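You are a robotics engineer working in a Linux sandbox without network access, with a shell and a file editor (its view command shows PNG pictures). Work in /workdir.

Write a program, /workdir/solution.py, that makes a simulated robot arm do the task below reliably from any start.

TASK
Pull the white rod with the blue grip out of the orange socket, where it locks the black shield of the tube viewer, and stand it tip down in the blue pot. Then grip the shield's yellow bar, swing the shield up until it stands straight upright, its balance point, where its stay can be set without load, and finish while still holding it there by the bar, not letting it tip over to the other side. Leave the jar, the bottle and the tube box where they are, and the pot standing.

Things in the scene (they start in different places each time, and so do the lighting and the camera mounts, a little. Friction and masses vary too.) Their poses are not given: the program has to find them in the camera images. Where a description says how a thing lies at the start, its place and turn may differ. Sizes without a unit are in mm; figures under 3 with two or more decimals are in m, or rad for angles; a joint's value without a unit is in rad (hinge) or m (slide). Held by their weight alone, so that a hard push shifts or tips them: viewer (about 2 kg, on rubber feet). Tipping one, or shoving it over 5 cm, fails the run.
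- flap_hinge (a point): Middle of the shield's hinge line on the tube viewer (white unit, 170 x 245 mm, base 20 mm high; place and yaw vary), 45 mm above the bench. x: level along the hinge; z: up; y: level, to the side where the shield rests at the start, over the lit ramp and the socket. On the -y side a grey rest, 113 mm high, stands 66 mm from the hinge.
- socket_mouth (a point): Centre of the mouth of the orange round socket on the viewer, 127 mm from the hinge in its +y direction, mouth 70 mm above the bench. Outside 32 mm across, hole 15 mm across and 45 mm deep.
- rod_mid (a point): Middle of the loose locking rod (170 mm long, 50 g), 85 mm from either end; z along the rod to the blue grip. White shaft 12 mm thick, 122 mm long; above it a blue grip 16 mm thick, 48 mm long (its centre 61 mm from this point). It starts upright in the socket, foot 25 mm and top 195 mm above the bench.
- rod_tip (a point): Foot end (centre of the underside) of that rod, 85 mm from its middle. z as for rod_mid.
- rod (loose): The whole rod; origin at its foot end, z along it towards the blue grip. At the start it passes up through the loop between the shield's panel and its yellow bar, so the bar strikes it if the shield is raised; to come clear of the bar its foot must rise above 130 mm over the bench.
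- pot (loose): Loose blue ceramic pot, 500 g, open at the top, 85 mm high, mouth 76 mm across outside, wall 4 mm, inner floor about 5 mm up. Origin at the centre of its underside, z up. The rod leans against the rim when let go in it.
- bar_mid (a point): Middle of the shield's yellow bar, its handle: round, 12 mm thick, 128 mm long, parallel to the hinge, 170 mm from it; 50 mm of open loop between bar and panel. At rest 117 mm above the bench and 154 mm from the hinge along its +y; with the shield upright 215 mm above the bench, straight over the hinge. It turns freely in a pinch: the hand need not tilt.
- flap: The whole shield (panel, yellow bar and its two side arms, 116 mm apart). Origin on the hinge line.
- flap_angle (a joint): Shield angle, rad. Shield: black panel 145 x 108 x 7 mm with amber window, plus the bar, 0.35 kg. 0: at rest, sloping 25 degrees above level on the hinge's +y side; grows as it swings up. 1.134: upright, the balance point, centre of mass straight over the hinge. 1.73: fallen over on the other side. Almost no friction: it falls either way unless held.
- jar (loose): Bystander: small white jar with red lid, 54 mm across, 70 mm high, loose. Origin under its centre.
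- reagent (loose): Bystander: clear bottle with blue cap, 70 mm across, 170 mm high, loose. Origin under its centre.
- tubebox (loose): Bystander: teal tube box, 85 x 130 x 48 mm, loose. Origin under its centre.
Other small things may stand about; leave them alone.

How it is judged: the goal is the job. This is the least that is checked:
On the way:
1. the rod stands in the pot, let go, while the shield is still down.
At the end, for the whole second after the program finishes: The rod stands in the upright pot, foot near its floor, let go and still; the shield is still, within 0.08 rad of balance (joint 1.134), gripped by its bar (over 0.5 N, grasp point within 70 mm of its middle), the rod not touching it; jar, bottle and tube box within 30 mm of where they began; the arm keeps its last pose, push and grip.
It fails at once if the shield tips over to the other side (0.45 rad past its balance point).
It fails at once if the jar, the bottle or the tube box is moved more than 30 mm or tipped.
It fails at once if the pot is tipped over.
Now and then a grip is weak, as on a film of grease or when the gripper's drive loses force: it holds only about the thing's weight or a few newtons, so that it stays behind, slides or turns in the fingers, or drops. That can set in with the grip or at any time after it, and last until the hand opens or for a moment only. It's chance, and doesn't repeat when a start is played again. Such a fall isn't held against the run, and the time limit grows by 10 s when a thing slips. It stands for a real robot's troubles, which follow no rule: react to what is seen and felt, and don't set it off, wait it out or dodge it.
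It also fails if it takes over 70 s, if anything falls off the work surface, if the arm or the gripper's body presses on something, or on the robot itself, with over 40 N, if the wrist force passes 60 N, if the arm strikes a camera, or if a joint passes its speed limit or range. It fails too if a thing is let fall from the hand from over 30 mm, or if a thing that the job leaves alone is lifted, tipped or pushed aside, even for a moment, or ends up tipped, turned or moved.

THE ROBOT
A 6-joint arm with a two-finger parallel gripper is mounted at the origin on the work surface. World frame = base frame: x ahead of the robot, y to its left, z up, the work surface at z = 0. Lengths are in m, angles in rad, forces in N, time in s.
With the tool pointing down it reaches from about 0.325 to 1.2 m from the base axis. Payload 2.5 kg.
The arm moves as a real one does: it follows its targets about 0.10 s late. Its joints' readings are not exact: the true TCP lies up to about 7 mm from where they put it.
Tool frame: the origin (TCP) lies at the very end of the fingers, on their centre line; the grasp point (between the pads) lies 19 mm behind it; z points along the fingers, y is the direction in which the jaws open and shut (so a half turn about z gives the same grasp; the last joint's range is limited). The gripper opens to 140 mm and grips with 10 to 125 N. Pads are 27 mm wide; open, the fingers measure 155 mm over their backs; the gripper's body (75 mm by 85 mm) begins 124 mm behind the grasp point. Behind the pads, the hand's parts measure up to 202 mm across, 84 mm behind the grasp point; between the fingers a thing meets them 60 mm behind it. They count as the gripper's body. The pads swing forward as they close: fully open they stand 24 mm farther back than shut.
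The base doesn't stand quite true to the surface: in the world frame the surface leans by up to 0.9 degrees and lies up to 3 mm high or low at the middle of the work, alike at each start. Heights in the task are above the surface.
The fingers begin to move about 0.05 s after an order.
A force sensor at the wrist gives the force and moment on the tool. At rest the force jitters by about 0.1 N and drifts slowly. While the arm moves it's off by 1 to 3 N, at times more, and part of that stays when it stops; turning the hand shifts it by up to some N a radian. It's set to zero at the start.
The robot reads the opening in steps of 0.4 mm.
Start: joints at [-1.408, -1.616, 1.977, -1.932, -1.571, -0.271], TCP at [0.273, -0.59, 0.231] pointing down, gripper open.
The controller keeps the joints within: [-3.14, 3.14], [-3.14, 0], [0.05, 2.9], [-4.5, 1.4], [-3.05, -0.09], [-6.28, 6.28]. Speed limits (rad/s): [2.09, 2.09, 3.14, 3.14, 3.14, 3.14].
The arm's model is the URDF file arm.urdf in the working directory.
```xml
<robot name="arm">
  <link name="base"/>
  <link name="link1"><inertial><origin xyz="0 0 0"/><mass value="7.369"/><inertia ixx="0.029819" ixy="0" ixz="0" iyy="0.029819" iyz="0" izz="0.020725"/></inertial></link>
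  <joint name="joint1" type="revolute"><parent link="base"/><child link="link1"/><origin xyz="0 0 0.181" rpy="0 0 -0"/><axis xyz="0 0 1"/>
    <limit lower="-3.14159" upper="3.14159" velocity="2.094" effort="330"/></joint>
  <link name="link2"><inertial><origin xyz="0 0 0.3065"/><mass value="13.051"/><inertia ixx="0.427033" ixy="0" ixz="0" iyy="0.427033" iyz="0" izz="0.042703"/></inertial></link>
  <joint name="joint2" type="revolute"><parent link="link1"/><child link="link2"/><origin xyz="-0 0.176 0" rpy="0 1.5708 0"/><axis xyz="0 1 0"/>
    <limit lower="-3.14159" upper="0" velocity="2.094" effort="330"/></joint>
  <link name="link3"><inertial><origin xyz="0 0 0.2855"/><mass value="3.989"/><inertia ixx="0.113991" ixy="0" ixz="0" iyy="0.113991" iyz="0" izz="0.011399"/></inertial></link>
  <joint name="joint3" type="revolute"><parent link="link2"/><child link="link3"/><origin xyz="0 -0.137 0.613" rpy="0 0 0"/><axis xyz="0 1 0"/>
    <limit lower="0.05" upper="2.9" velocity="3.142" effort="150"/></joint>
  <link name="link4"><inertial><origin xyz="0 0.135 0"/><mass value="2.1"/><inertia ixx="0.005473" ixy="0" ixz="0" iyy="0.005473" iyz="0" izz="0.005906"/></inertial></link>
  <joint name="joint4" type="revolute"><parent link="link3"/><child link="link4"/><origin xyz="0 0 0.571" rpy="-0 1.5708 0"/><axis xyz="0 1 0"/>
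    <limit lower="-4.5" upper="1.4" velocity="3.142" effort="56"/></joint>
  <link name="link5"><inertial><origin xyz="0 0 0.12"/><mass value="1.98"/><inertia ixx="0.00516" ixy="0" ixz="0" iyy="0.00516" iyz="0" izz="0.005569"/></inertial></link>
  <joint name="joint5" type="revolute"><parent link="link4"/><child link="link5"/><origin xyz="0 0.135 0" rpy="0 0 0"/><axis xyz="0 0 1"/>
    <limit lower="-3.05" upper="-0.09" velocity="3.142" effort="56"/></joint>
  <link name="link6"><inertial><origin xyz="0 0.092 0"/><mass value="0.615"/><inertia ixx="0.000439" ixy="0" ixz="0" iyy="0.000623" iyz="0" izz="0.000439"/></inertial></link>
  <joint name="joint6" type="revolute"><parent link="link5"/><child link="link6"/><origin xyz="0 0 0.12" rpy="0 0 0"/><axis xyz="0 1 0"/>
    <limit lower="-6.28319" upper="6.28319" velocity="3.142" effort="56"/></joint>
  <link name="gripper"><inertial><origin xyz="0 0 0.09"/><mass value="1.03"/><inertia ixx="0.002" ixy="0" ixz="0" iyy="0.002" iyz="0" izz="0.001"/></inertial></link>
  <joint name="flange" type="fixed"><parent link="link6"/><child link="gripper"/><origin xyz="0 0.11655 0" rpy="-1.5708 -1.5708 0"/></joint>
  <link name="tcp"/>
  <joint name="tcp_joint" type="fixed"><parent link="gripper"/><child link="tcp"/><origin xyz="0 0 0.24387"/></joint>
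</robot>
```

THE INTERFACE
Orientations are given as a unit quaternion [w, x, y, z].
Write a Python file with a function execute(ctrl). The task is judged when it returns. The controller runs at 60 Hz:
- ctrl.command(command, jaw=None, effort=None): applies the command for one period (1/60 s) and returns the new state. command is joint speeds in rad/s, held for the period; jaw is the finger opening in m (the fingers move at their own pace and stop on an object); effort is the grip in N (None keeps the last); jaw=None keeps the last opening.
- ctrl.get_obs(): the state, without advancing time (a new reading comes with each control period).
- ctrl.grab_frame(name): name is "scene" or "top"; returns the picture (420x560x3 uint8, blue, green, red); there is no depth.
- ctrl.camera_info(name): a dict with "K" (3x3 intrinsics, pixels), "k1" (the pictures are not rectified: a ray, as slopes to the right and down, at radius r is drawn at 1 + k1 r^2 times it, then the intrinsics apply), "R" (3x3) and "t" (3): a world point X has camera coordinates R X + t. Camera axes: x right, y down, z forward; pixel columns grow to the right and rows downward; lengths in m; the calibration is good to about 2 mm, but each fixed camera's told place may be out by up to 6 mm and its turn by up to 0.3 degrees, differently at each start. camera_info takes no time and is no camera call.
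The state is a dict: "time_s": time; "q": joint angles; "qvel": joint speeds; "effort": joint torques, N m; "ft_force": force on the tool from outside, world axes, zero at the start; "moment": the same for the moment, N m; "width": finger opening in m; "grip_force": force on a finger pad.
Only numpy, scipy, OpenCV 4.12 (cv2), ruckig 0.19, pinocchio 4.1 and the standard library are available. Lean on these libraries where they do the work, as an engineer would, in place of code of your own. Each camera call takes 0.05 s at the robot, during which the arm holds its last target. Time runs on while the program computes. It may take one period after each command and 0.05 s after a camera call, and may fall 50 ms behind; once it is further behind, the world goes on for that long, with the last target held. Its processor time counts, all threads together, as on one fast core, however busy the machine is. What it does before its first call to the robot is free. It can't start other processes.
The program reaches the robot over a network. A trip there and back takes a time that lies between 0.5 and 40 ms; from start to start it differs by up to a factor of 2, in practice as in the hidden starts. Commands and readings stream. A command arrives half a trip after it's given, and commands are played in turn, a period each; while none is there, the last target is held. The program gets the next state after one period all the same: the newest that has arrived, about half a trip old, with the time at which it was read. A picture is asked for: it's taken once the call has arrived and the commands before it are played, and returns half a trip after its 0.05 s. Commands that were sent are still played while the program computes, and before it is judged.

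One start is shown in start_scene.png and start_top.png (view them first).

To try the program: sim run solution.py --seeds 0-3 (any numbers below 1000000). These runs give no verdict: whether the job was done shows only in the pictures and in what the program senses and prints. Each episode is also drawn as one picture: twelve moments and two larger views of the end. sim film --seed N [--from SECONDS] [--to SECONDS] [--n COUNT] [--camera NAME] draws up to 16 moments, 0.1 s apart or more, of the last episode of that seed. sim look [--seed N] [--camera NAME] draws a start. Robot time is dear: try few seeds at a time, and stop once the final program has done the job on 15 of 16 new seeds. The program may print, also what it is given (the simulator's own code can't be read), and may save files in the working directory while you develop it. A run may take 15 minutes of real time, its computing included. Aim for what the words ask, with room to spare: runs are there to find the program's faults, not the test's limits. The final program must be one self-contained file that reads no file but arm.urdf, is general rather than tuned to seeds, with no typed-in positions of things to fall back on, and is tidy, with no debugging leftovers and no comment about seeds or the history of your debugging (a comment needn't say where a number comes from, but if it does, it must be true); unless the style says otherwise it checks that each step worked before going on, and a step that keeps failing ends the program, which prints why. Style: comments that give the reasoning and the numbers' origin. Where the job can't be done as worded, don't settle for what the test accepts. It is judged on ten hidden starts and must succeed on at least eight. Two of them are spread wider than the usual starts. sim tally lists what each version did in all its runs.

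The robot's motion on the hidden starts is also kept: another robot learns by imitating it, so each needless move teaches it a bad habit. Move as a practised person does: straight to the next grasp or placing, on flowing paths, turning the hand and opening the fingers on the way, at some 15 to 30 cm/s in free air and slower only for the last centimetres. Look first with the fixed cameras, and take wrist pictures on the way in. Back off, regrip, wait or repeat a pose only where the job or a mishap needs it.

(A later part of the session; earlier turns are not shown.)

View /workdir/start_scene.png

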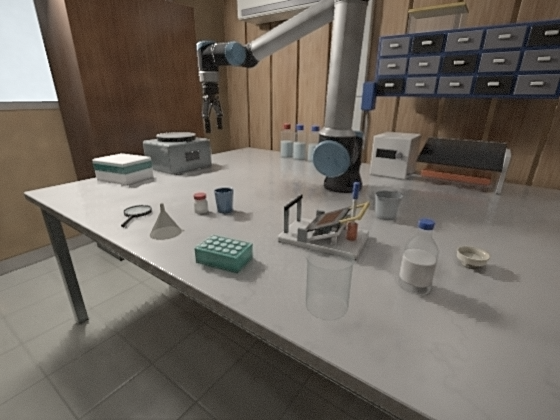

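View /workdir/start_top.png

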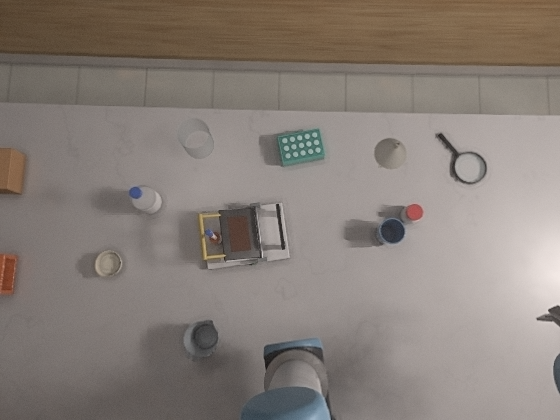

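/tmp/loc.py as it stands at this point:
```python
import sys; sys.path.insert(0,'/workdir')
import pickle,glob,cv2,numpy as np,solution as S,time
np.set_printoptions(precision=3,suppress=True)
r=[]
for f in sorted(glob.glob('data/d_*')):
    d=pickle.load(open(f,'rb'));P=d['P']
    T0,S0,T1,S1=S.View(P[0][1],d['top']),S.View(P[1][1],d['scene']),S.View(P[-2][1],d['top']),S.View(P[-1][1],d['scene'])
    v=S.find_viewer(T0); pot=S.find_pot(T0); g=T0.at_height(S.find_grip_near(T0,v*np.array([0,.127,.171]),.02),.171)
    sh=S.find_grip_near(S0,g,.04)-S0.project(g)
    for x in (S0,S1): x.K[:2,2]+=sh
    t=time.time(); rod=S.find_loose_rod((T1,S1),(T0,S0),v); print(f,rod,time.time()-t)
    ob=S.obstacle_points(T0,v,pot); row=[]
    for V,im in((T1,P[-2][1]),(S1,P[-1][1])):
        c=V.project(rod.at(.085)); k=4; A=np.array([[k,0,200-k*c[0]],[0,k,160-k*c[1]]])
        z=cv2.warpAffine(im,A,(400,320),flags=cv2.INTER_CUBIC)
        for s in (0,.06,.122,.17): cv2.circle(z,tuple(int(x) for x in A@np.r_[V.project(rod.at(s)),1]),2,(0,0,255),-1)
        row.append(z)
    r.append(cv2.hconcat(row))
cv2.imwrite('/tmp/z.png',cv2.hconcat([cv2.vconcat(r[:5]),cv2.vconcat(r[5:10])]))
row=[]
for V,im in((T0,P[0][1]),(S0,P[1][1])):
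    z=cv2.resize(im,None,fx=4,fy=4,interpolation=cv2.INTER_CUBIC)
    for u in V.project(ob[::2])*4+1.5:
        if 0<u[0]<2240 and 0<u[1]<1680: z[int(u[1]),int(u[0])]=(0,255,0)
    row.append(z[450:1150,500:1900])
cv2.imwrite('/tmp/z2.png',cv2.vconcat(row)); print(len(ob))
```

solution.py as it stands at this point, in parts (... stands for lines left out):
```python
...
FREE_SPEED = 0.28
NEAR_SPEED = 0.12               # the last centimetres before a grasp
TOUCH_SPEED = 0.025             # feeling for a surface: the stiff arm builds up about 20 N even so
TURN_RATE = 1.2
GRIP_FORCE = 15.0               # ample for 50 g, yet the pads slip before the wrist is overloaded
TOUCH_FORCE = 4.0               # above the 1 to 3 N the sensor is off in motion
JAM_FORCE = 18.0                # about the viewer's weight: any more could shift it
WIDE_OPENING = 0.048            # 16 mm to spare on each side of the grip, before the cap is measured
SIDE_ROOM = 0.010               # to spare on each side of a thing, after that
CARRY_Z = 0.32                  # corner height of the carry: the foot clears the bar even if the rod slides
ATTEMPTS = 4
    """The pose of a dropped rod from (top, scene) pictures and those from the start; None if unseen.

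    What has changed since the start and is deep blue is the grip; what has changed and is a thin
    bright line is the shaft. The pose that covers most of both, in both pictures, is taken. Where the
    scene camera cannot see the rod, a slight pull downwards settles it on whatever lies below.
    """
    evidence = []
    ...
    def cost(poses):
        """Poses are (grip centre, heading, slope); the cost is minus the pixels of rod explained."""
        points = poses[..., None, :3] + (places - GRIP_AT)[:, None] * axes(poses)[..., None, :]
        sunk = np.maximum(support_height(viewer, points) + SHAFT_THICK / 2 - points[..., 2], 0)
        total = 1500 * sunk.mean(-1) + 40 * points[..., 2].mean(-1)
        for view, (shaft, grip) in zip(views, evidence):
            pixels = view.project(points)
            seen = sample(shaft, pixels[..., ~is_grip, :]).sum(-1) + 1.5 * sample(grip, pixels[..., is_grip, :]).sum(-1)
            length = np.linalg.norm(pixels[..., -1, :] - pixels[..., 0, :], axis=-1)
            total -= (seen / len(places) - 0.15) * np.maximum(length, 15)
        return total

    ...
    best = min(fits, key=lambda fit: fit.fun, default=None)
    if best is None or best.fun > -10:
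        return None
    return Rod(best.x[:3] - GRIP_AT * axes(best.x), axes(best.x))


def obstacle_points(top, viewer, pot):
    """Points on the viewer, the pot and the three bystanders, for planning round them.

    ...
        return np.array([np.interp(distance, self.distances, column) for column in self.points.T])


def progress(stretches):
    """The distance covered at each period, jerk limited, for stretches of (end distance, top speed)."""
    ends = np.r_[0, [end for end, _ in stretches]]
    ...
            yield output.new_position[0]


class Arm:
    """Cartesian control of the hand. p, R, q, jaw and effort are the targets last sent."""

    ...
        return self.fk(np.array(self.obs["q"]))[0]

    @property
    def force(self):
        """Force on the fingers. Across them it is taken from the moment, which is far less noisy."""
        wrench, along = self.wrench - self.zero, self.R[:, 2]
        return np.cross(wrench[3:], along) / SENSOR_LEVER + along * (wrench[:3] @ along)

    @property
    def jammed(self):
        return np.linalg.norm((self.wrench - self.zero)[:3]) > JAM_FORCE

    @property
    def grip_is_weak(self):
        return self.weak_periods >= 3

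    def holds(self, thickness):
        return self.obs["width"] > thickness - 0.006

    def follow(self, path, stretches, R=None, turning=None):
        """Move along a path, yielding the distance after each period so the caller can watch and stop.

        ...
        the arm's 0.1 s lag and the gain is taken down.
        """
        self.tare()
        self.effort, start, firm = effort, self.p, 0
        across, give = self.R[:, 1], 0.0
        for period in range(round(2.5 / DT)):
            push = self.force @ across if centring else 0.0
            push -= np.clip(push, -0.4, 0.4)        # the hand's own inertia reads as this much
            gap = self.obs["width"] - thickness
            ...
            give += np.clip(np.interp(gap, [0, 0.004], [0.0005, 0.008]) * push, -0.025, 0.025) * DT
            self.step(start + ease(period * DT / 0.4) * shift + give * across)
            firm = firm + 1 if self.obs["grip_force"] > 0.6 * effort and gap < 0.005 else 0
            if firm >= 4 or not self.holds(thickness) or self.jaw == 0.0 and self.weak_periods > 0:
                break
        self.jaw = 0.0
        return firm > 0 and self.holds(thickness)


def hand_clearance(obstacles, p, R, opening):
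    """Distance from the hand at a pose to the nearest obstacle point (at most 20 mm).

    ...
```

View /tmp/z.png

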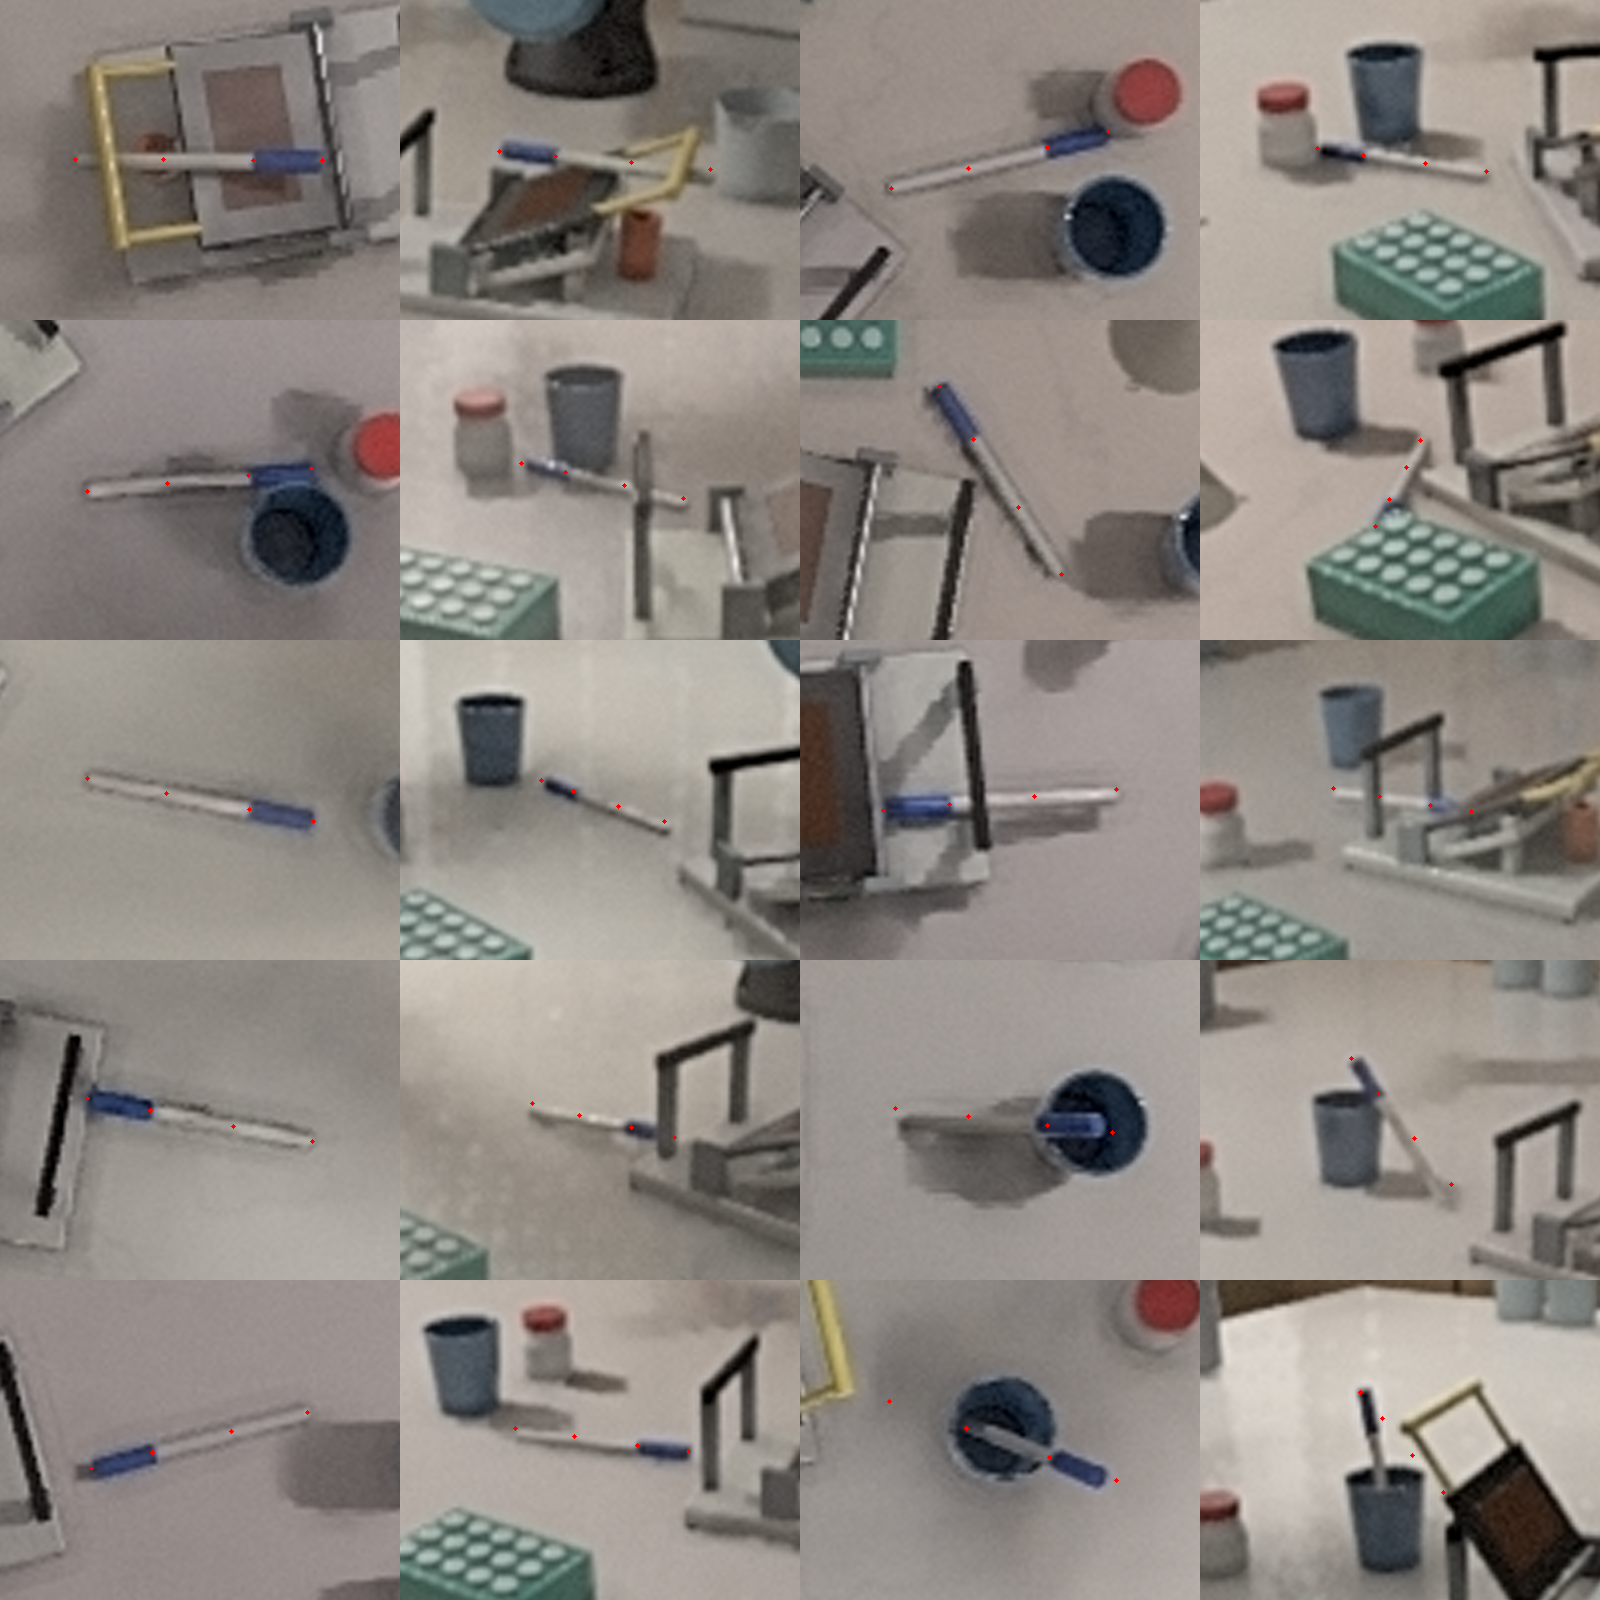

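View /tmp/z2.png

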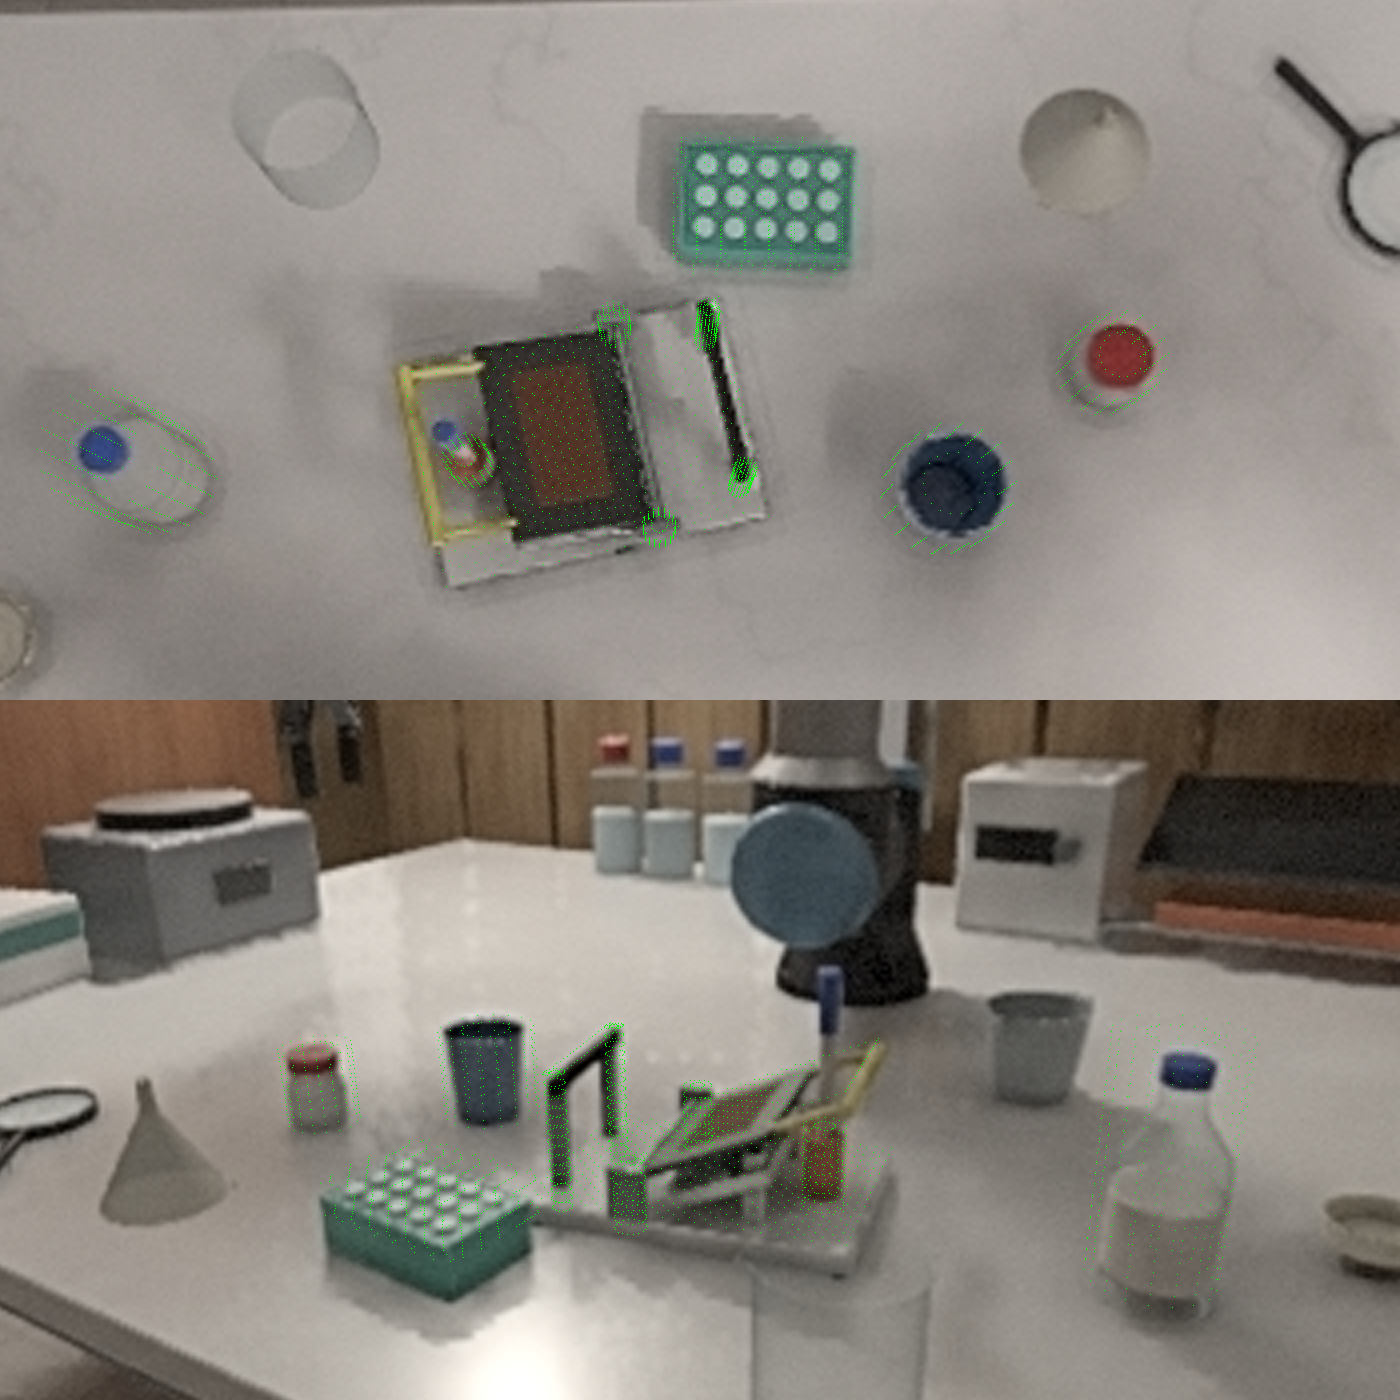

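```bash
cd /workdir; python3 - <<'E'
s=open('solution.py').read()
def rep(a,b):
    global s
    assert s.count(a)==1,a
    s=s.replace(a,b)
def between(a,b,new):
    global s
    i=s.index(a); j=s.index(b,i) if b else len(s); s=s[:i]+new+s[j:]
rep('''bright line is the shaft. The pose that covers most of both, in both pictures, is taken. Where the
    scene camera cannot see the rod, a slight pull downwards settles it on whatever lies below.''',
'''bright line is the shaft. The pose that covers most of both, in both pictures, is taken. The rod
    must also rest on something, which settles its height where the scene camera cannot see it.''')
between("        sunk = np.maximum(","        for view, (shaft",'''        gap = points[..., 2] - SHAFT_THICK / 2 - support_height(viewer, points)
        # Costs, in pixels, for sinking into the support, floating above it, and lying high.
        total = 1500 * np.maximum(-gap, 0).mean(-1) + 500 * np.maximum(gap.min(-1), 0) + 60 * points[..., 2].mean(-1)
''')
rep("(seen / len(places) - 0.15)","(seen / len(places) - 0.2)")
rep('''    return Rod(best.x[:3] - GRIP_AT * axes(best.x), axes(best.x))
''','''    rod = Rod(best.x[:3] - GRIP_AT * axes(best.x), axes(best.x))
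    ends = np.array([rod.foot, rod.at(ROD_LENGTH)])
    if ends[:, 2].max() < BASE_TOP:     # too low to be propped on anything: it lies on the bench
        ends = views[0].at_height(views[0].project(ends), SHAFT_THICK / 2)
        rod = Rod(ends[0], unit(ends[1] - ends[0]))
    return rod
''')
rep('''def obstacle_points(''','''def grip_shows_over_pot(view, earlier, pot):
    """Whether new deep blue shows where the grip of a rod standing or leaning in the pot would be."""
    middle = pot + 0.135 * UP           # the grip's centre leans up to 60 mm out from here
    reach = 0.085 * view.K[0, 0] / np.linalg.norm(middle - view.eye)
    new_blue = (view.change_since(earlier) > 0.9) & (view.deep_blue > 0.08)
    return any(np.linalg.norm(blob.mean(0) - view.project(middle)) < reach for blob in blobs(new_blue, 15))


def obstacle_points(''')
between("def progress(","class Arm:",'''def progress(length, slow_zones):
    """The distance covered at each period, jerk limited. A slow zone is (from, to, top speed)."""
    edges = np.unique(np.clip([0, length] + [edge for zone in slow_zones for edge in zone[:2]], 0, length))
    stretches = []
    for begin, end in zip(edges, edges[1:]):
        speed = min([FREE_SPEED] + [v for a, b, v in slow_zones if a < (begin + end) / 2 < b])
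        if stretches and stretches[-1][1] == speed:
            stretches.pop()
        stretches.append((end, speed))
    generator, state, output = Ruckig(1, DT), InputParameter(1), OutputParameter(1)
    state.max_acceleration, state.max_jerk = [0.8], [6.0]
    for i, (end, speed) in enumerate(stretches):
        if i + 1 < len(stretches):
            # Hand over at a speed that the shorter of the two stretches can gain or lose.
            room = min(end - state.current_position[0], stretches[i + 1][0] - end)
            if room < 0.004:
                continue
            state.target_velocity = [min(speed, stretches[i + 1][1], np.sqrt(0.5 * room))]
        else:
            state.target_velocity = [0.0]
        state.max_velocity, state.target_position = [speed], [end]
        result = Result.Working
        while result == Result.Working:
            result = generator.update(state, output)
            output.pass_to_input(state)
            yield output.new_position[0]


''')
between("    @property\n    def force(","    @property\n    def grip_is_weak",'''    @property
    def force(self):
        return (self.wrench - self.zero)[:3]

    @property
    def pad_force(self):
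        """Force on the pads. Across the fingers it is taken from the moment, which is far less noisy."""
        along = self.R[:, 2]
        return np.cross((self.wrench - self.zero)[3:], along) / SENSOR_LEVER + along * (self.force @ along)

''')
between("    def follow(","    def open(",'''    def follow(self, path, slow_zones, R=None, turning=None):
        """Move along a path, yielding the distance after each period so the caller can watch and stop.

        The hand turns to R between the two distances in `turning` (by default the first 80 %).
        """
        start = self.R
        swing = np.zeros(3) if R is None else pin.log3(R @ start.T)
        begin, end = turning or (0.0, 0.8 * path.length)
        span = max(end - begin, 0.005)
        limit = TURN_RATE * span / max(1.5 * np.linalg.norm(swing), 1e-6)   # easing peaks at 1.5 x mean
        for distance in progress(path.length, slow_zones + [(begin, begin + span, limit)]):
            self.step(path(distance), pin.exp3(ease((distance - begin) / span) * swing) @ start)
            if np.linalg.norm(self.force) > JAM_FORCE:
                self.stop()
                raise Failure("the hand, or what it holds, is caught on something")
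            yield distance

    def move(self, path, slow_zones, R=None, turning=None, feel=0.0):
        """Follow a path. Over its last `feel` metres, stop on meeting something and return True."""
        heading = unit(path(path.length) - path(path.length - 0.001)) if path.length > 0.001 else -UP
        feeling = False
        for distance in self.follow(path, slow_zones, R, turning):
            if not feeling and distance > path.length - feel:
                feeling = True
                self.tare()         # turning the hand has shifted the sensor's zero
            if feeling and -self.force @ heading > TOUCH_FORCE:
                self.stop()
                return True
        return False

    def slide(self, goal, speed):
        """A short straight move. True if it was cut short by meeting something."""
        return self.move(Path([self.p, goal]), [(0, np.inf, speed)], feel=np.inf)

''')
rep("self.effort, start, firm = effort, self.p, 0","self.effort, start, firm, squeezing = effort, self.p, 0, 0")
rep("push = self.force @ across if","push = self.pad_force @ across if")
rep("            if firm >= 4 or not self.holds(thickness) or self.jaw == 0.0 and self.weak_periods > 0:","            squeezing += self.jaw == 0.0\n            if firm >= 4 or squeezing * DT > 0.25 or not self.holds(thickness):")
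rep("TOUCH_FORCE = 4.0               # above the 1 to 3 N the sensor is off in motion","TOUCH_FORCE = 5.0               # clear of the 1 to 3 N the sensor is off in motion")
rep("JAM_FORCE = 18.0                # about the viewer's weight: any more could shift it","JAM_FORCE = 30.0                # more than any step of the job needs, half the wrist's limit")
rep("SIDE_ROOM = 0.010               # to spare on each side of a thing, after that","NARROW_OPENING = 0.036          # 10 mm to spare, after that: keeps the fingers from the panel and bottle")
between("def hand_clearance(",None,'''# --------------------------------------------------------------------- picking up a dropped rod

def hand_clearance(obstacles, p, R):
    """Distance from the hand at a pose to the nearest obstacle point, up to 10 mm (which is plenty).

    The hand is three boxes: pads, linkage and body. The linkage's size is read off scene pictures.
    """
    x, y, z = ((obstacles.data[obstacles.query_ball_point(p - 0.1 * R[:, 2], 0.2)] - p) @ R).T
    clearance = 0.01
    for half_x, half_y, front, back in ((PAD_HALF_WIDTH, NARROW_OPENING / 2 + 0.009, 0.0, 0.06),
                                        (0.02, NARROW_OPENING / 2 + 0.04, 0.06, 0.14), (0.05, 0.06, 0.14, 0.3)):
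        outside = np.c_[np.abs(x) - half_x, np.abs(y) - half_y, np.maximum(z + front, -back - z)]
        clearance = np.linalg.norm(np.maximum(outside, 0), axis=1).min(initial=clearance)
    return clearance


class Pickup(NamedTuple):
    p: np.ndarray               # hand pose at the grasp
    R: np.ndarray
    thickness: float
    foot: np.ndarray            # where the rod's foot goes in the pot
    R_pot: np.ndarray           # hand orientation there


def plan_pickup(arm, rod, pot, obstacles):
    """A clear, reachable grasp from which the rod can be stood in the pot; None if there is none.

    The hand leans over the rod's blue end, which shares the turn from lying to standing between the
    pickup and the pot. If that would still leave the hand nearly level, the rod goes in leaning.
    """
    slope = np.arcsin(rod.axis[2])
    level = unit(rod.axis * (1, 1, 0) + (1e-6, 0, 0))
    across = np.cross(level, UP)
    grasps = []
    for (place, thickness), lean in itertools.product(
            ((GRIP_AT, GRIP_THICK), (0.105, SHAFT_THICK), (0.09, SHAFT_THICK)), np.radians([35, 20, 5])):
        lean = min(lean, np.pi / 2 - slope)
        inward = -np.cos(lean) * UP - np.sin(lean) * level
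        R = np.c_[np.cross(across, inward), across, inward]
        # Judged a little short, since the tips are meant to go down to what the rod lies on.
        clearance = hand_clearance(obstacles, rod.at(place) - 0.004 * inward, R)
        if clearance > 0.002:
            merit = min(clearance, 0.006) + 0.002 * lean + 0.02 * place
            grasps.append((merit, rod.at(place) + 0.010 * inward, R, thickness, lean))

    for _, p, grasp_R, thickness, lean in sorted(grasps, key=lambda grasp: -grasp[0]):
        rod_lean = np.clip(np.radians(35) - slope - lean, 0, np.radians(20))
        raising = turn(across, np.pi / 2 - slope - rod_lean)
        options = []
        for R in (grasp_R, grasp_R * (-1, -1, 1)):
            q_grasp = arm.rehearse(arm.q, p, R)
            if q_grasp is None:
                continue
            for heading in np.radians(np.arange(0, 360, 30)):
                spin = turn(UP, heading) @ raising
                foot = pot + POT_FLOOR * UP - 0.03 * (spin @ rod.axis) * (1, 1, 0)  # lower part centred
                end = foot + spin @ (p - rod.foot)
                # Judged 20 mm up, which discounts the margin drawn round the pot itself.
                if hand_clearance(obstacles, end + 0.02 * UP, spin @ R) < 0.01:
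                    continue
                q_pot = arm.rehearse(q_grasp, end, spin @ R)
                if q_pot is not None:
                    travel = np.abs(q_grasp - arm.q).sum() + 2 * np.abs(q_pot - q_grasp).sum()
                    options.append((travel, Pickup(p, R, thickness, foot, spin @ R)))
        if options:
            return min(options, key=lambda option: option[0])[1]
    return None


def plan_escape(rod, p, R, obstacles):
    """The first move with a picked-up rod: just up, or lengthwise too if it lies under the bar or rest."""
    points = np.linspace(rod.foot, rod.at(ROD_LENGTH), 18)
    rises = np.arange(0.015, 0.12, 0.008)[:, None] * UP

    def merit(draw):
        shift = draw * rod.axis
        if (points + shift)[:, 2].min() < points[:, 2].min() - 0.015:       # would dig in
            return -1.0
        rod_room = obstacles.query(points + shift + rises[:, None], distance_upper_bound=0.02)[0].min()
        hand_room = min(hand_clearance(obstacles, p + share * shift + 0.015 * UP, R) for share in (0.5, 1))
        return min(rod_room, 0.012) + 2 * min(hand_room, 0.005) - 0.03 * abs(draw)

    return max((0.0, 0.04, -0.04, 0.08, -0.08, 0.12, -0.12), key=merit) * rod.axis + 0.015 * UP


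# -------------------------------------------------------------------------------------- the job

class Job:
    """Things' places are kept as the top camera sees them; `offset` turns them into arm goals."""

    def __init__(self, ctrl, model):
        self.ctrl = ctrl
        self.scene_shift = np.zeros(2)
        self.start_views = top, scene = self.look("top"), self.look("scene")
        self.arm = Arm(ctrl, model)
        self.lookout = self.arm.p, self.arm.R       # from here the arm hides nothing
        self.offset = np.zeros(3)
        self.opening = WIDE_OPENING

        self.viewer, self.pot = find_viewer(top), find_pot(top)
        if self.viewer is None:
            raise Failure("the top camera shows no viewer with a rod in its socket")
        if self.pot is None:
            raise Failure("the top camera shows no blue pot")
        # The rod has play in its hole, so its grip is taken as seen, not from the viewer's pose.
        self.grip = top.at_height(find_grip_near(top, self.viewer * np.array([0, SOCKET_Y, GRIP_Z]), 0.02), GRIP_Z)
        # The grip also brings the scene camera into line with the top camera.
        seen = find_grip_near(scene, self.grip, 0.04)
        if seen is not None:
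            self.scene_shift = seen - scene.project(self.grip)
            scene.K[:2, 2] += self.scene_shift

    def look(self, name):
        view = View(self.ctrl.grab_frame(name), self.ctrl.camera_info(name))
        if name == "scene":
            view.K[:2, 2] += self.scene_shift
        return view

    def run(self):
        self.stow_rod()
        self.raise_shield()

    def reach_down(self, point, from_pot=False):
        """Bring the open hand down round a point on the viewer, jaws across the hinge.

        False if a finger met something on the way down.
        """
        arm = self.arm
        goal = point + self.offset - HOLD_DEPTH * UP
        R = min((self.viewer.rotation * (-sign, sign, -1) for sign in (1, -1)),
                key=lambda R: np.linalg.norm(pin.log3(R @ arm.R.T)))
        distance = np.linalg.norm((goal - arm.p)[:2])
        points, straight_start = [arm.p], 0.0
        if from_pot:                # draw the fingers off the rod, and above its top, before leaving
            back = arm.p - 0.07 * arm.R[:, 2]
            points, straight_start = [arm.p, np.r_[back[:2], max(back[2], 0.23)]], 0.04
        if distance > 0.008:
            points.append(goal + np.clip(distance, 0.06, 0.13) * UP)
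        path = Path(points + [goal], straight_start, straight_end=0.055)    # the rod's top is 48 mm up
        last = path.length - 0.055
        return not arm.move(path, [(0, straight_start, 0.15), (last, np.inf, NEAR_SPEED)], R,
                            turning=(2 * straight_start, max(0.9 * last, 0.8 * path.length - 0.1)), feel=0.055)

    # ---- the rod

    def stow_rod(self):
        """Get the rod into the pot. Ends with the open hand round the shield's bar."""
        loose = None                # the rod's pose, once it has been dropped
        for _ in range(ATTEMPTS):
            outcome = self.move_rod_from_socket() if loose is None else self.move_loose_rod(loose)
            if outcome == "in socket":
                print("the grip on the rod did not hold; taking it again")
                continue
            if outcome == "released":
                self.reach_bar(from_pot=True)
                if any(grip_shows_over_pot(self.look(name), self.start_views[i], self.pot)
                       for i, name in ((1, "scene"), (0, "top"))):
                    return
            print("the rod is not in the hand or seen in the pot; looking for it")
            loose = self.search_for_rod()
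            if loose is not None and self.in_pot(loose):
                self.reach_bar()
                return
        raise Failure(f"the rod is not in the pot after {ATTEMPTS} tries")

    def in_pot(self, rod):
        return rod.axis[2] > 0.6 and np.linalg.norm((rod.at(0.05) - self.pot)[:2]) < POT_RADIUS - 0.008

    def in_socket(self, view):
        seen = find_grip_near(view, self.grip, 0.03)
        return seen is not None and np.linalg.norm(seen - view.project(self.grip)) < 4      # about 12 mm

    def measure_offset(self):
        """Update the camera-to-arm offset from the wrist cap, and return the change."""
        top = self.look("top")
        p, R = self.arm.fk(np.array(self.ctrl.get_obs()["q"]))
        expected = p - CAP_BEHIND_TCP * R[:, 2]
        seen = find_wrist_cap(top, expected)
        if seen is None:
            print("the wrist cap is not seen; going by the cameras' calibration alone")
            return np.zeros(3)
        change = expected - seen - self.offset
        self.offset, self.opening = expected - seen, NARROW_OPENING
        return change

    def move_rod_from_socket(self):
        """Returns "released" (in the pot), "in socket" (try again) or "lost"."""
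        arm = self.arm
        arm.jaw = WIDE_OPENING
        arrived = self.reach_down(self.grip)
        shift = self.measure_offset()
        if not arrived:
            arm.slide(arm.p + 0.03 * UP, NEAR_SPEED)
            return "in socket"
        if not arm.pinch(GRIP_THICK, shift=shift):
            arm.open(WIDE_OPENING)
            return "in socket"

        start = arm.p
        end = self.pot + self.offset + (POT_FLOOR + GRIP_AT - HOLD_DEPTH) * UP
        # Straight up for 110 mm, until the foot is above the bar; gently while it is in the hole.
        outcome = self.carry([start, np.r_[start[:2], CARRY_Z + 0.02]], 0.11, end, arm.R, GRIP_THICK,
                             socket_depth=SOCKET_DEPTH)
        if outcome == "weak":       # the foot is still in the hole: set the rod down before opening
            arm.slide(start, 0.05)
        elif outcome == "released" or not self.in_socket(self.look("scene")):
            return outcome
        arm.open(WIDE_OPENING)
        return "in socket"

    def carry(self, lift, straight_start, end, R, thickness, socket_depth=0.0):
        """Carry the rod along `lift`, over the pot and down until its foot touches, and let go.

        `end` is the hand's place with the foot on the pot's floor. Returns "released", "lost", or
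        "weak" if the grip fails within `socket_depth` of the start, where it can still be renewed.
        """
        arm = self.arm
        overrun = 0.012             # the bench's lean and the arm's error blur the floor's height
        above = end + (CARRY_Z - 0.135) * UP
        path = Path(lift + [above, end - overrun * UP], straight_start, straight_end=0.13)
        floor = path.length - overrun
        rim = floor - 0.118
        turned = not np.allclose(R, arm.R)
        # Where a picked-up rod sits in the fingers is less well known, so feel for the floor earlier.
        zones = [(0, 0.045, 0.1), (rim, np.inf, 0.15), (floor - (0.03 if turned else 0.015), np.inf, TOUCH_SPEED)]
        # The foot swings down as the hand turns, so turning waits until the hand is well up.
        turn_from = path.distances[np.argmax(path.points[:, 2] > 0.17)]
        feeling = False
        for distance in arm.follow(path, zones, R, turning=(turn_from, rim)):
            if not arm.holds(thickness):
                if distance < rim:
                    return "lost"
                break               # it slipped out straight over the pot; the camera will tell
            if arm.grip_is_weak and distance < socket_depth:
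                return "weak"
            if not feeling and distance > rim:
                feeling = True
                arm.tare()
            if feeling and arm.force[2] > TOUCH_FORCE:
                arm.stop()
                # A rod that slid in the fingers touches up to 48 mm early; the rim is 80 mm early.
                if arm.p[2] - end[2] > 0.064:
                    raise Failure("the rod's foot met the pot's rim instead of its floor")
                break
        arm.open(self.opening)
        return "released"

    def search_for_rod(self):
        """Clear the cameras' view and find the rod. Returns its pose, or None if it is in the socket."""
        arm = self.arm
        p, R = self.lookout
        arm.jaw = WIDE_OPENING
        rise = [np.r_[arm.p[:2], 0.26]] if arm.p[2] < 0.22 else []
        path = Path([arm.p] + rise + [p], straight_start=0.06)
        arm.move(path, [], R, turning=(0.1 if rise else 0.0, path.length))
        previous = None
        for _ in range(8):
            views = self.look("top"), self.look("scene")
            if all(self.in_socket(view) for view in views):
                return None
            rod = find_loose_rod(views, self.start_views, self.viewer)
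            # Two looks must agree, or it is still rolling.
            if rod is not None and previous is not None and np.linalg.norm(rod.at(0.12) - previous.at(0.12)) < 0.004:
                self.pot = pot if (pot := find_pot(views[0])) is not None and \\
                    0.008 < np.linalg.norm(pot - self.pot) < 0.05 and not self.in_pot(rod) else self.pot
                return rod
            previous = rod
        raise Failure("the dropped rod cannot be seen lying still")

    def move_loose_rod(self, rod):
        """Pick the rod up where it lies and stand it in the pot. Returns "released" or "lost"."""
        arm = self.arm
        obstacles = cKDTree(obstacle_points(self.start_views[0], self.viewer, self.pot) + self.offset)
        rod = Rod(rod.foot + self.offset, rod.axis)
        plan = plan_pickup(arm, rod, self.pot + self.offset, obstacles)
        if plan is None:
            raise Failure("the dropped rod lies where the hand cannot take it without hitting something")

        inward = plan.R[:, 2]
        arm.jaw = NARROW_OPENING
        # Come in along the fingers from above everything on the viewer, and feel for the support.
        entry, straight = [max(z - plan.p[2], 0.06) / -inward[2] for z in (0.24, 0.14)]
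        path = Path([arm.p, plan.p - entry * inward, plan.p], straight_end=straight)
        zones = [(path.length - 0.07, np.inf, NEAR_SPEED), (path.length - 0.022, np.inf, TOUCH_SPEED)]
        if arm.move(path, zones, plan.R, turning=(0.0, path.length - straight), feel=0.06):
            arm.slide(arm.p - 0.003 * inward, TOUCH_SPEED)      # the pads reach forward as they close
        arm.hold(0.1)
        # Twice the force: the rod's weight now tries to turn it in the pads.
        for _ in range(2):
            if arm.pinch(plan.thickness, effort=2 * GRIP_FORCE):
                break
            arm.open(NARROW_OPENING)
        else:
            arm.slide(arm.p - straight * inward, NEAR_SPEED)
            return "lost"

        escape = arm.p + plan_escape(rod, arm.p, arm.R, obstacles)
        end = plan.foot + plan.R_pot @ plan.R.T @ (arm.p - rod.foot)
        return self.carry([arm.p, escape, np.r_[escape[:2], CARRY_Z]], np.linalg.norm(escape - arm.p) - 0.01,
                          end, plan.R_pot, plan.thickness)

    # ---- the shield

    def reach_bar(self, from_pot=False):
        if not self.reach_down(self.viewer * on_shield(0, BAR_RADIUS), from_pot):
            raise Failure("a finger met something on the way down to the shield's bar")

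    def raise_shield(self):
        """Starts with the open hand round the bar and ends holding the shield upright."""
        arm = self.arm
        for _ in range(ATTEMPTS):
            if arm.pinch(BAR_THICK):
                slope = self.swing(SLOPE_DOWN, SLOPE_UPRIGHT)
                if slope == SLOPE_UPRIGHT and self.secure_upright():
                    return
                if arm.holds(BAR_THICK):
                    self.swing(slope, SLOPE_DOWN)
            print("the grip on the bar did not hold; taking it again")
            fell = not arm.holds(BAR_THICK)
            arm.open(WIDE_OPENING)
            if fell:
                self.reach_bar()
        raise Failure(f"the shield is not upright after {ATTEMPTS} tries")

    def swing(self, start, end):
        """Lead the bar along its arc. Returns the slope reached, short of `end` if the grip fails.

        The arc is hung from where the hand is, not from the camera's hinge: the pinch has centred
        the hand on the bar. The hand gives way along the hinge and in height, where the bar can slide
        in the pads, but not across the hinge, since that direction sets the final angle.
        """
        arm, axes = self.arm, self.viewer.rotation

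        def arc(slope):             # the bar rolls down the pad that pushes it, by its radius per radian
            return axes @ on_shield(0, BAR_RADIUS, slope) + BAR_THICK / 2 * slope * UP

        anchor = arm.p - arc(start)
        for distance in progress(BAR_RADIUS * abs(end - start), [(0, np.inf, SWING_SPEED)]):
            slope = start + np.sign(end - start) * distance / BAR_RADIUS
            outward = axes @ (0, np.cos(slope), np.sin(slope))
            force = arm.pad_force
            # Gains in m/s per N, low enough for a contact of some 15 N/mm and a lag of 0.15 s.
            anchor = anchor + DT * (0.0003 * (force @ axes[:, 0]) * axes[:, 0] + 0.0005 * (force @ outward) * UP)
            arm.step(anchor + arc(slope))
            if np.linalg.norm(arm.force) > JAM_FORCE:
                arm.stop()
                raise Failure("the shield does not swing freely")
            # Low down, the shield's weight can prise a weak grip open. Higher up it hardly weighs on
            # the pads, and it is safer to go on and renew the grip at the top.
            if not arm.holds(BAR_THICK) or (end > start and arm.grip_is_weak and slope < np.radians(55)):
                return slope
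        return end

    def secure_upright(self):
        """Let the arm settle and check the grip, renewing a weak one with the bar caged by the fingers."""
        arm = self.arm
        for _ in range(ATTEMPTS):
            arm.hold(0.25)
            if not arm.holds(BAR_THICK):
                return False
            if not arm.grip_is_weak:
                return True
            print("the grip on the upright shield is weak; renewing it")
            arm.open(0.030)         # the bar can move 9 mm either way, 0.05 rad
            arm.pinch(BAR_THICK, centring=False)
        raise Failure("the shield is upright, but the grip on its bar stays weak")


def execute(ctrl):
    model = pin.buildModelFromUrdf("arm.urdf")
    try:
        Job(ctrl, model).run()
    except Failure as failure:
        print(f"stopped: {failure}")
    else:
        print("done: the rod stands in the pot and the shield is held upright")
''')
between("                self.pot = pot if","                return rod\n            previous","")
rep("TURN_RATE = 1.2","SWING_SPEED = 0.12              # of the bar, along its arc\nTURN_RATE = 1.2")
open('solution.py','w').write(s)
E
python3 /tmp/loc.py
cat > /tmp/plan.py <<'E'
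import sys; sys.path.insert(0,'/workdir')
import pickle,glob,cv2,numpy as np,solution as S,time,pinocchio as pin
np.set_printoptions(precision=3,suppress=True)
class C:
    def get_obs(s): return dict(q=np.array([-1.408,-1.616,1.977,-1.932,-1.571,-0.271]),width=.14)
arm=S.Arm(C(),pin.buildModelFromUrdf('arm.urdf'))
for f in sorted(glob.glob('data/d_*'))[:-1]:
    d=pickle.load(open(f,'rb'));P=d['P']
    T0,S0,T1,S1=S.View(P[0][1],d['top']),S.View(P[1][1],d['scene']),S.View(P[-2][1],d['top']),S.View(P[-1][1],d['scene'])
    v=S.find_viewer(T0); pot=S.find_pot(T0); g=T0.at_height(S.find_grip_near(T0,v*np.array([0,.127,.171]),.02),.171)
    sh=S.find_grip_near(S0,g,.04)-S0.project(g)
    for x in (S0,S1): x.K[:2,2]+=sh
    rod=S.find_loose_rod((T1,S1),(T0,S0),v); t=time.time()
    ob=S.cKDTree(S.obstacle_points(T0,v,pot)); pl=S.plan_pickup(arm,rod,pot,ob)
    print(f,pl and ((pl.p-rod.foot)@rod.axis,pl.R[:,2],pl.R_pot[:,2],S.plan_escape(rod,pl.p,pl.R,ob)),time.time()-t)
E
python3 /tmp/plan.py
```

View /tmp/z.png

```text
data/d_225076234.pkl Rod(foot=array([0.501, 0.319, 0.107]), axis=array([ 0.019, -0.996, -0.092])) 0.11322951316833496
data/d_225076945.pkl Rod(foot=array([ 0.57 , -0.004,  0.006]), axis=array([ 0.119, -0.993,  0.   ])) 0.10842514038085938
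data/d_225077656.pkl Rod(foot=array([ 0.437, -0.025,  0.006]), axis=array([-0.171, -0.985,  0.   ])) 0.09829282760620117
data/d_225091111.pkl Rod(foot=array([ 0.486, -0.067,  0.025]), axis=array([ 0.169,  0.979, -0.113])) 0.10855627059936523
data/d_225091547.pkl Rod(foot=array([ 0.588, -0.187,  0.006]), axis=array([-0.253,  0.967,  0.   ])) 0.10811066627502441
data/d_225092247.pkl Rod(foot=array([ 0.583, -0.072,  0.006]), axis=array([ 0.265, -0.964,  0.   ])) 0.11218070983886719
data/d_225105702.pkl Rod(foot=array([ 0.634, -0.153,  0.006]), axis=array([0.857, 0.515, 0.   ])) 0.1833815574645996
data/d_225105728.pkl Rod(foot=array([ 0.479, -0.25 ,  0.027]), axis=array([-0.08 ,  0.997, -0.008])) 0.10857868194580078
data/d_225107928.pkl Rod(foot=array([ 0.486, -0.104, -0.003]), axis=array([-0.144, -0.697,  0.702])) 0.1356966495513916
data/d_225112614.pkl Rod(foot=array([ 0.583, -0.072,  0.006]), axis=array([-0.421, -0.907,  0.   ])) 0.17607474327087402
7095
data/d_225076234.pkl (np.float64(0.14104323495161566), array([-0.011,  0.573, -0.819]), array([-0.396, -0.717, -0.574]), array([ 0.001, -0.04 ,  0.011])) 0.03712034225463867
data/d_225076945.pkl None 0.008991003036499023
data/d_225077656.pkl (np.float64(0.09926423563649232), array([ 0.098,  0.565, -0.819]), array([-0.525, -0.629, -0.574]), array([0.   , 0.   , 0.015])) 0.030692338943481445
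data/d_225091111.pkl (np.float64(0.10266093241022817), array([-0.058, -0.337, -0.94 ]), array([ 0.782,  0.288, -0.552]), array([-0.007, -0.039,  0.02 ])) 0.03873109817504883
data/d_225091547.pkl (np.float64(0.1425797985667449), array([ 0.087, -0.331, -0.94 ]), array([ 0.792,  0.207, -0.574]), array([0.   , 0.   , 0.015])) 0.036403656005859375
data/d_225092247.pkl None 0.012459039688110352
data/d_225105702.pkl (np.float64(0.14257979856674383), array([-0.293, -0.176, -0.94 ]), array([-0.397, -0.716, -0.574]), array([0.   , 0.   , 0.015])) 0.0393214225769043
data/d_225105728.pkl (np.float64(0.14265790173481604), array([ 0.027, -0.341, -0.94 ]), array([ 0.817,  0.065, -0.574]), array([0.   , 0.   , 0.015])) 0.03839731216430664
data/d_225107928.pkl (np.float64(0.13616460315508594), array([ 0.116,  0.562, -0.819]), array([ 0.057, -0.172, -0.984]), array([-0.017, -0.084,  0.099])) 0.030522584915161133
```

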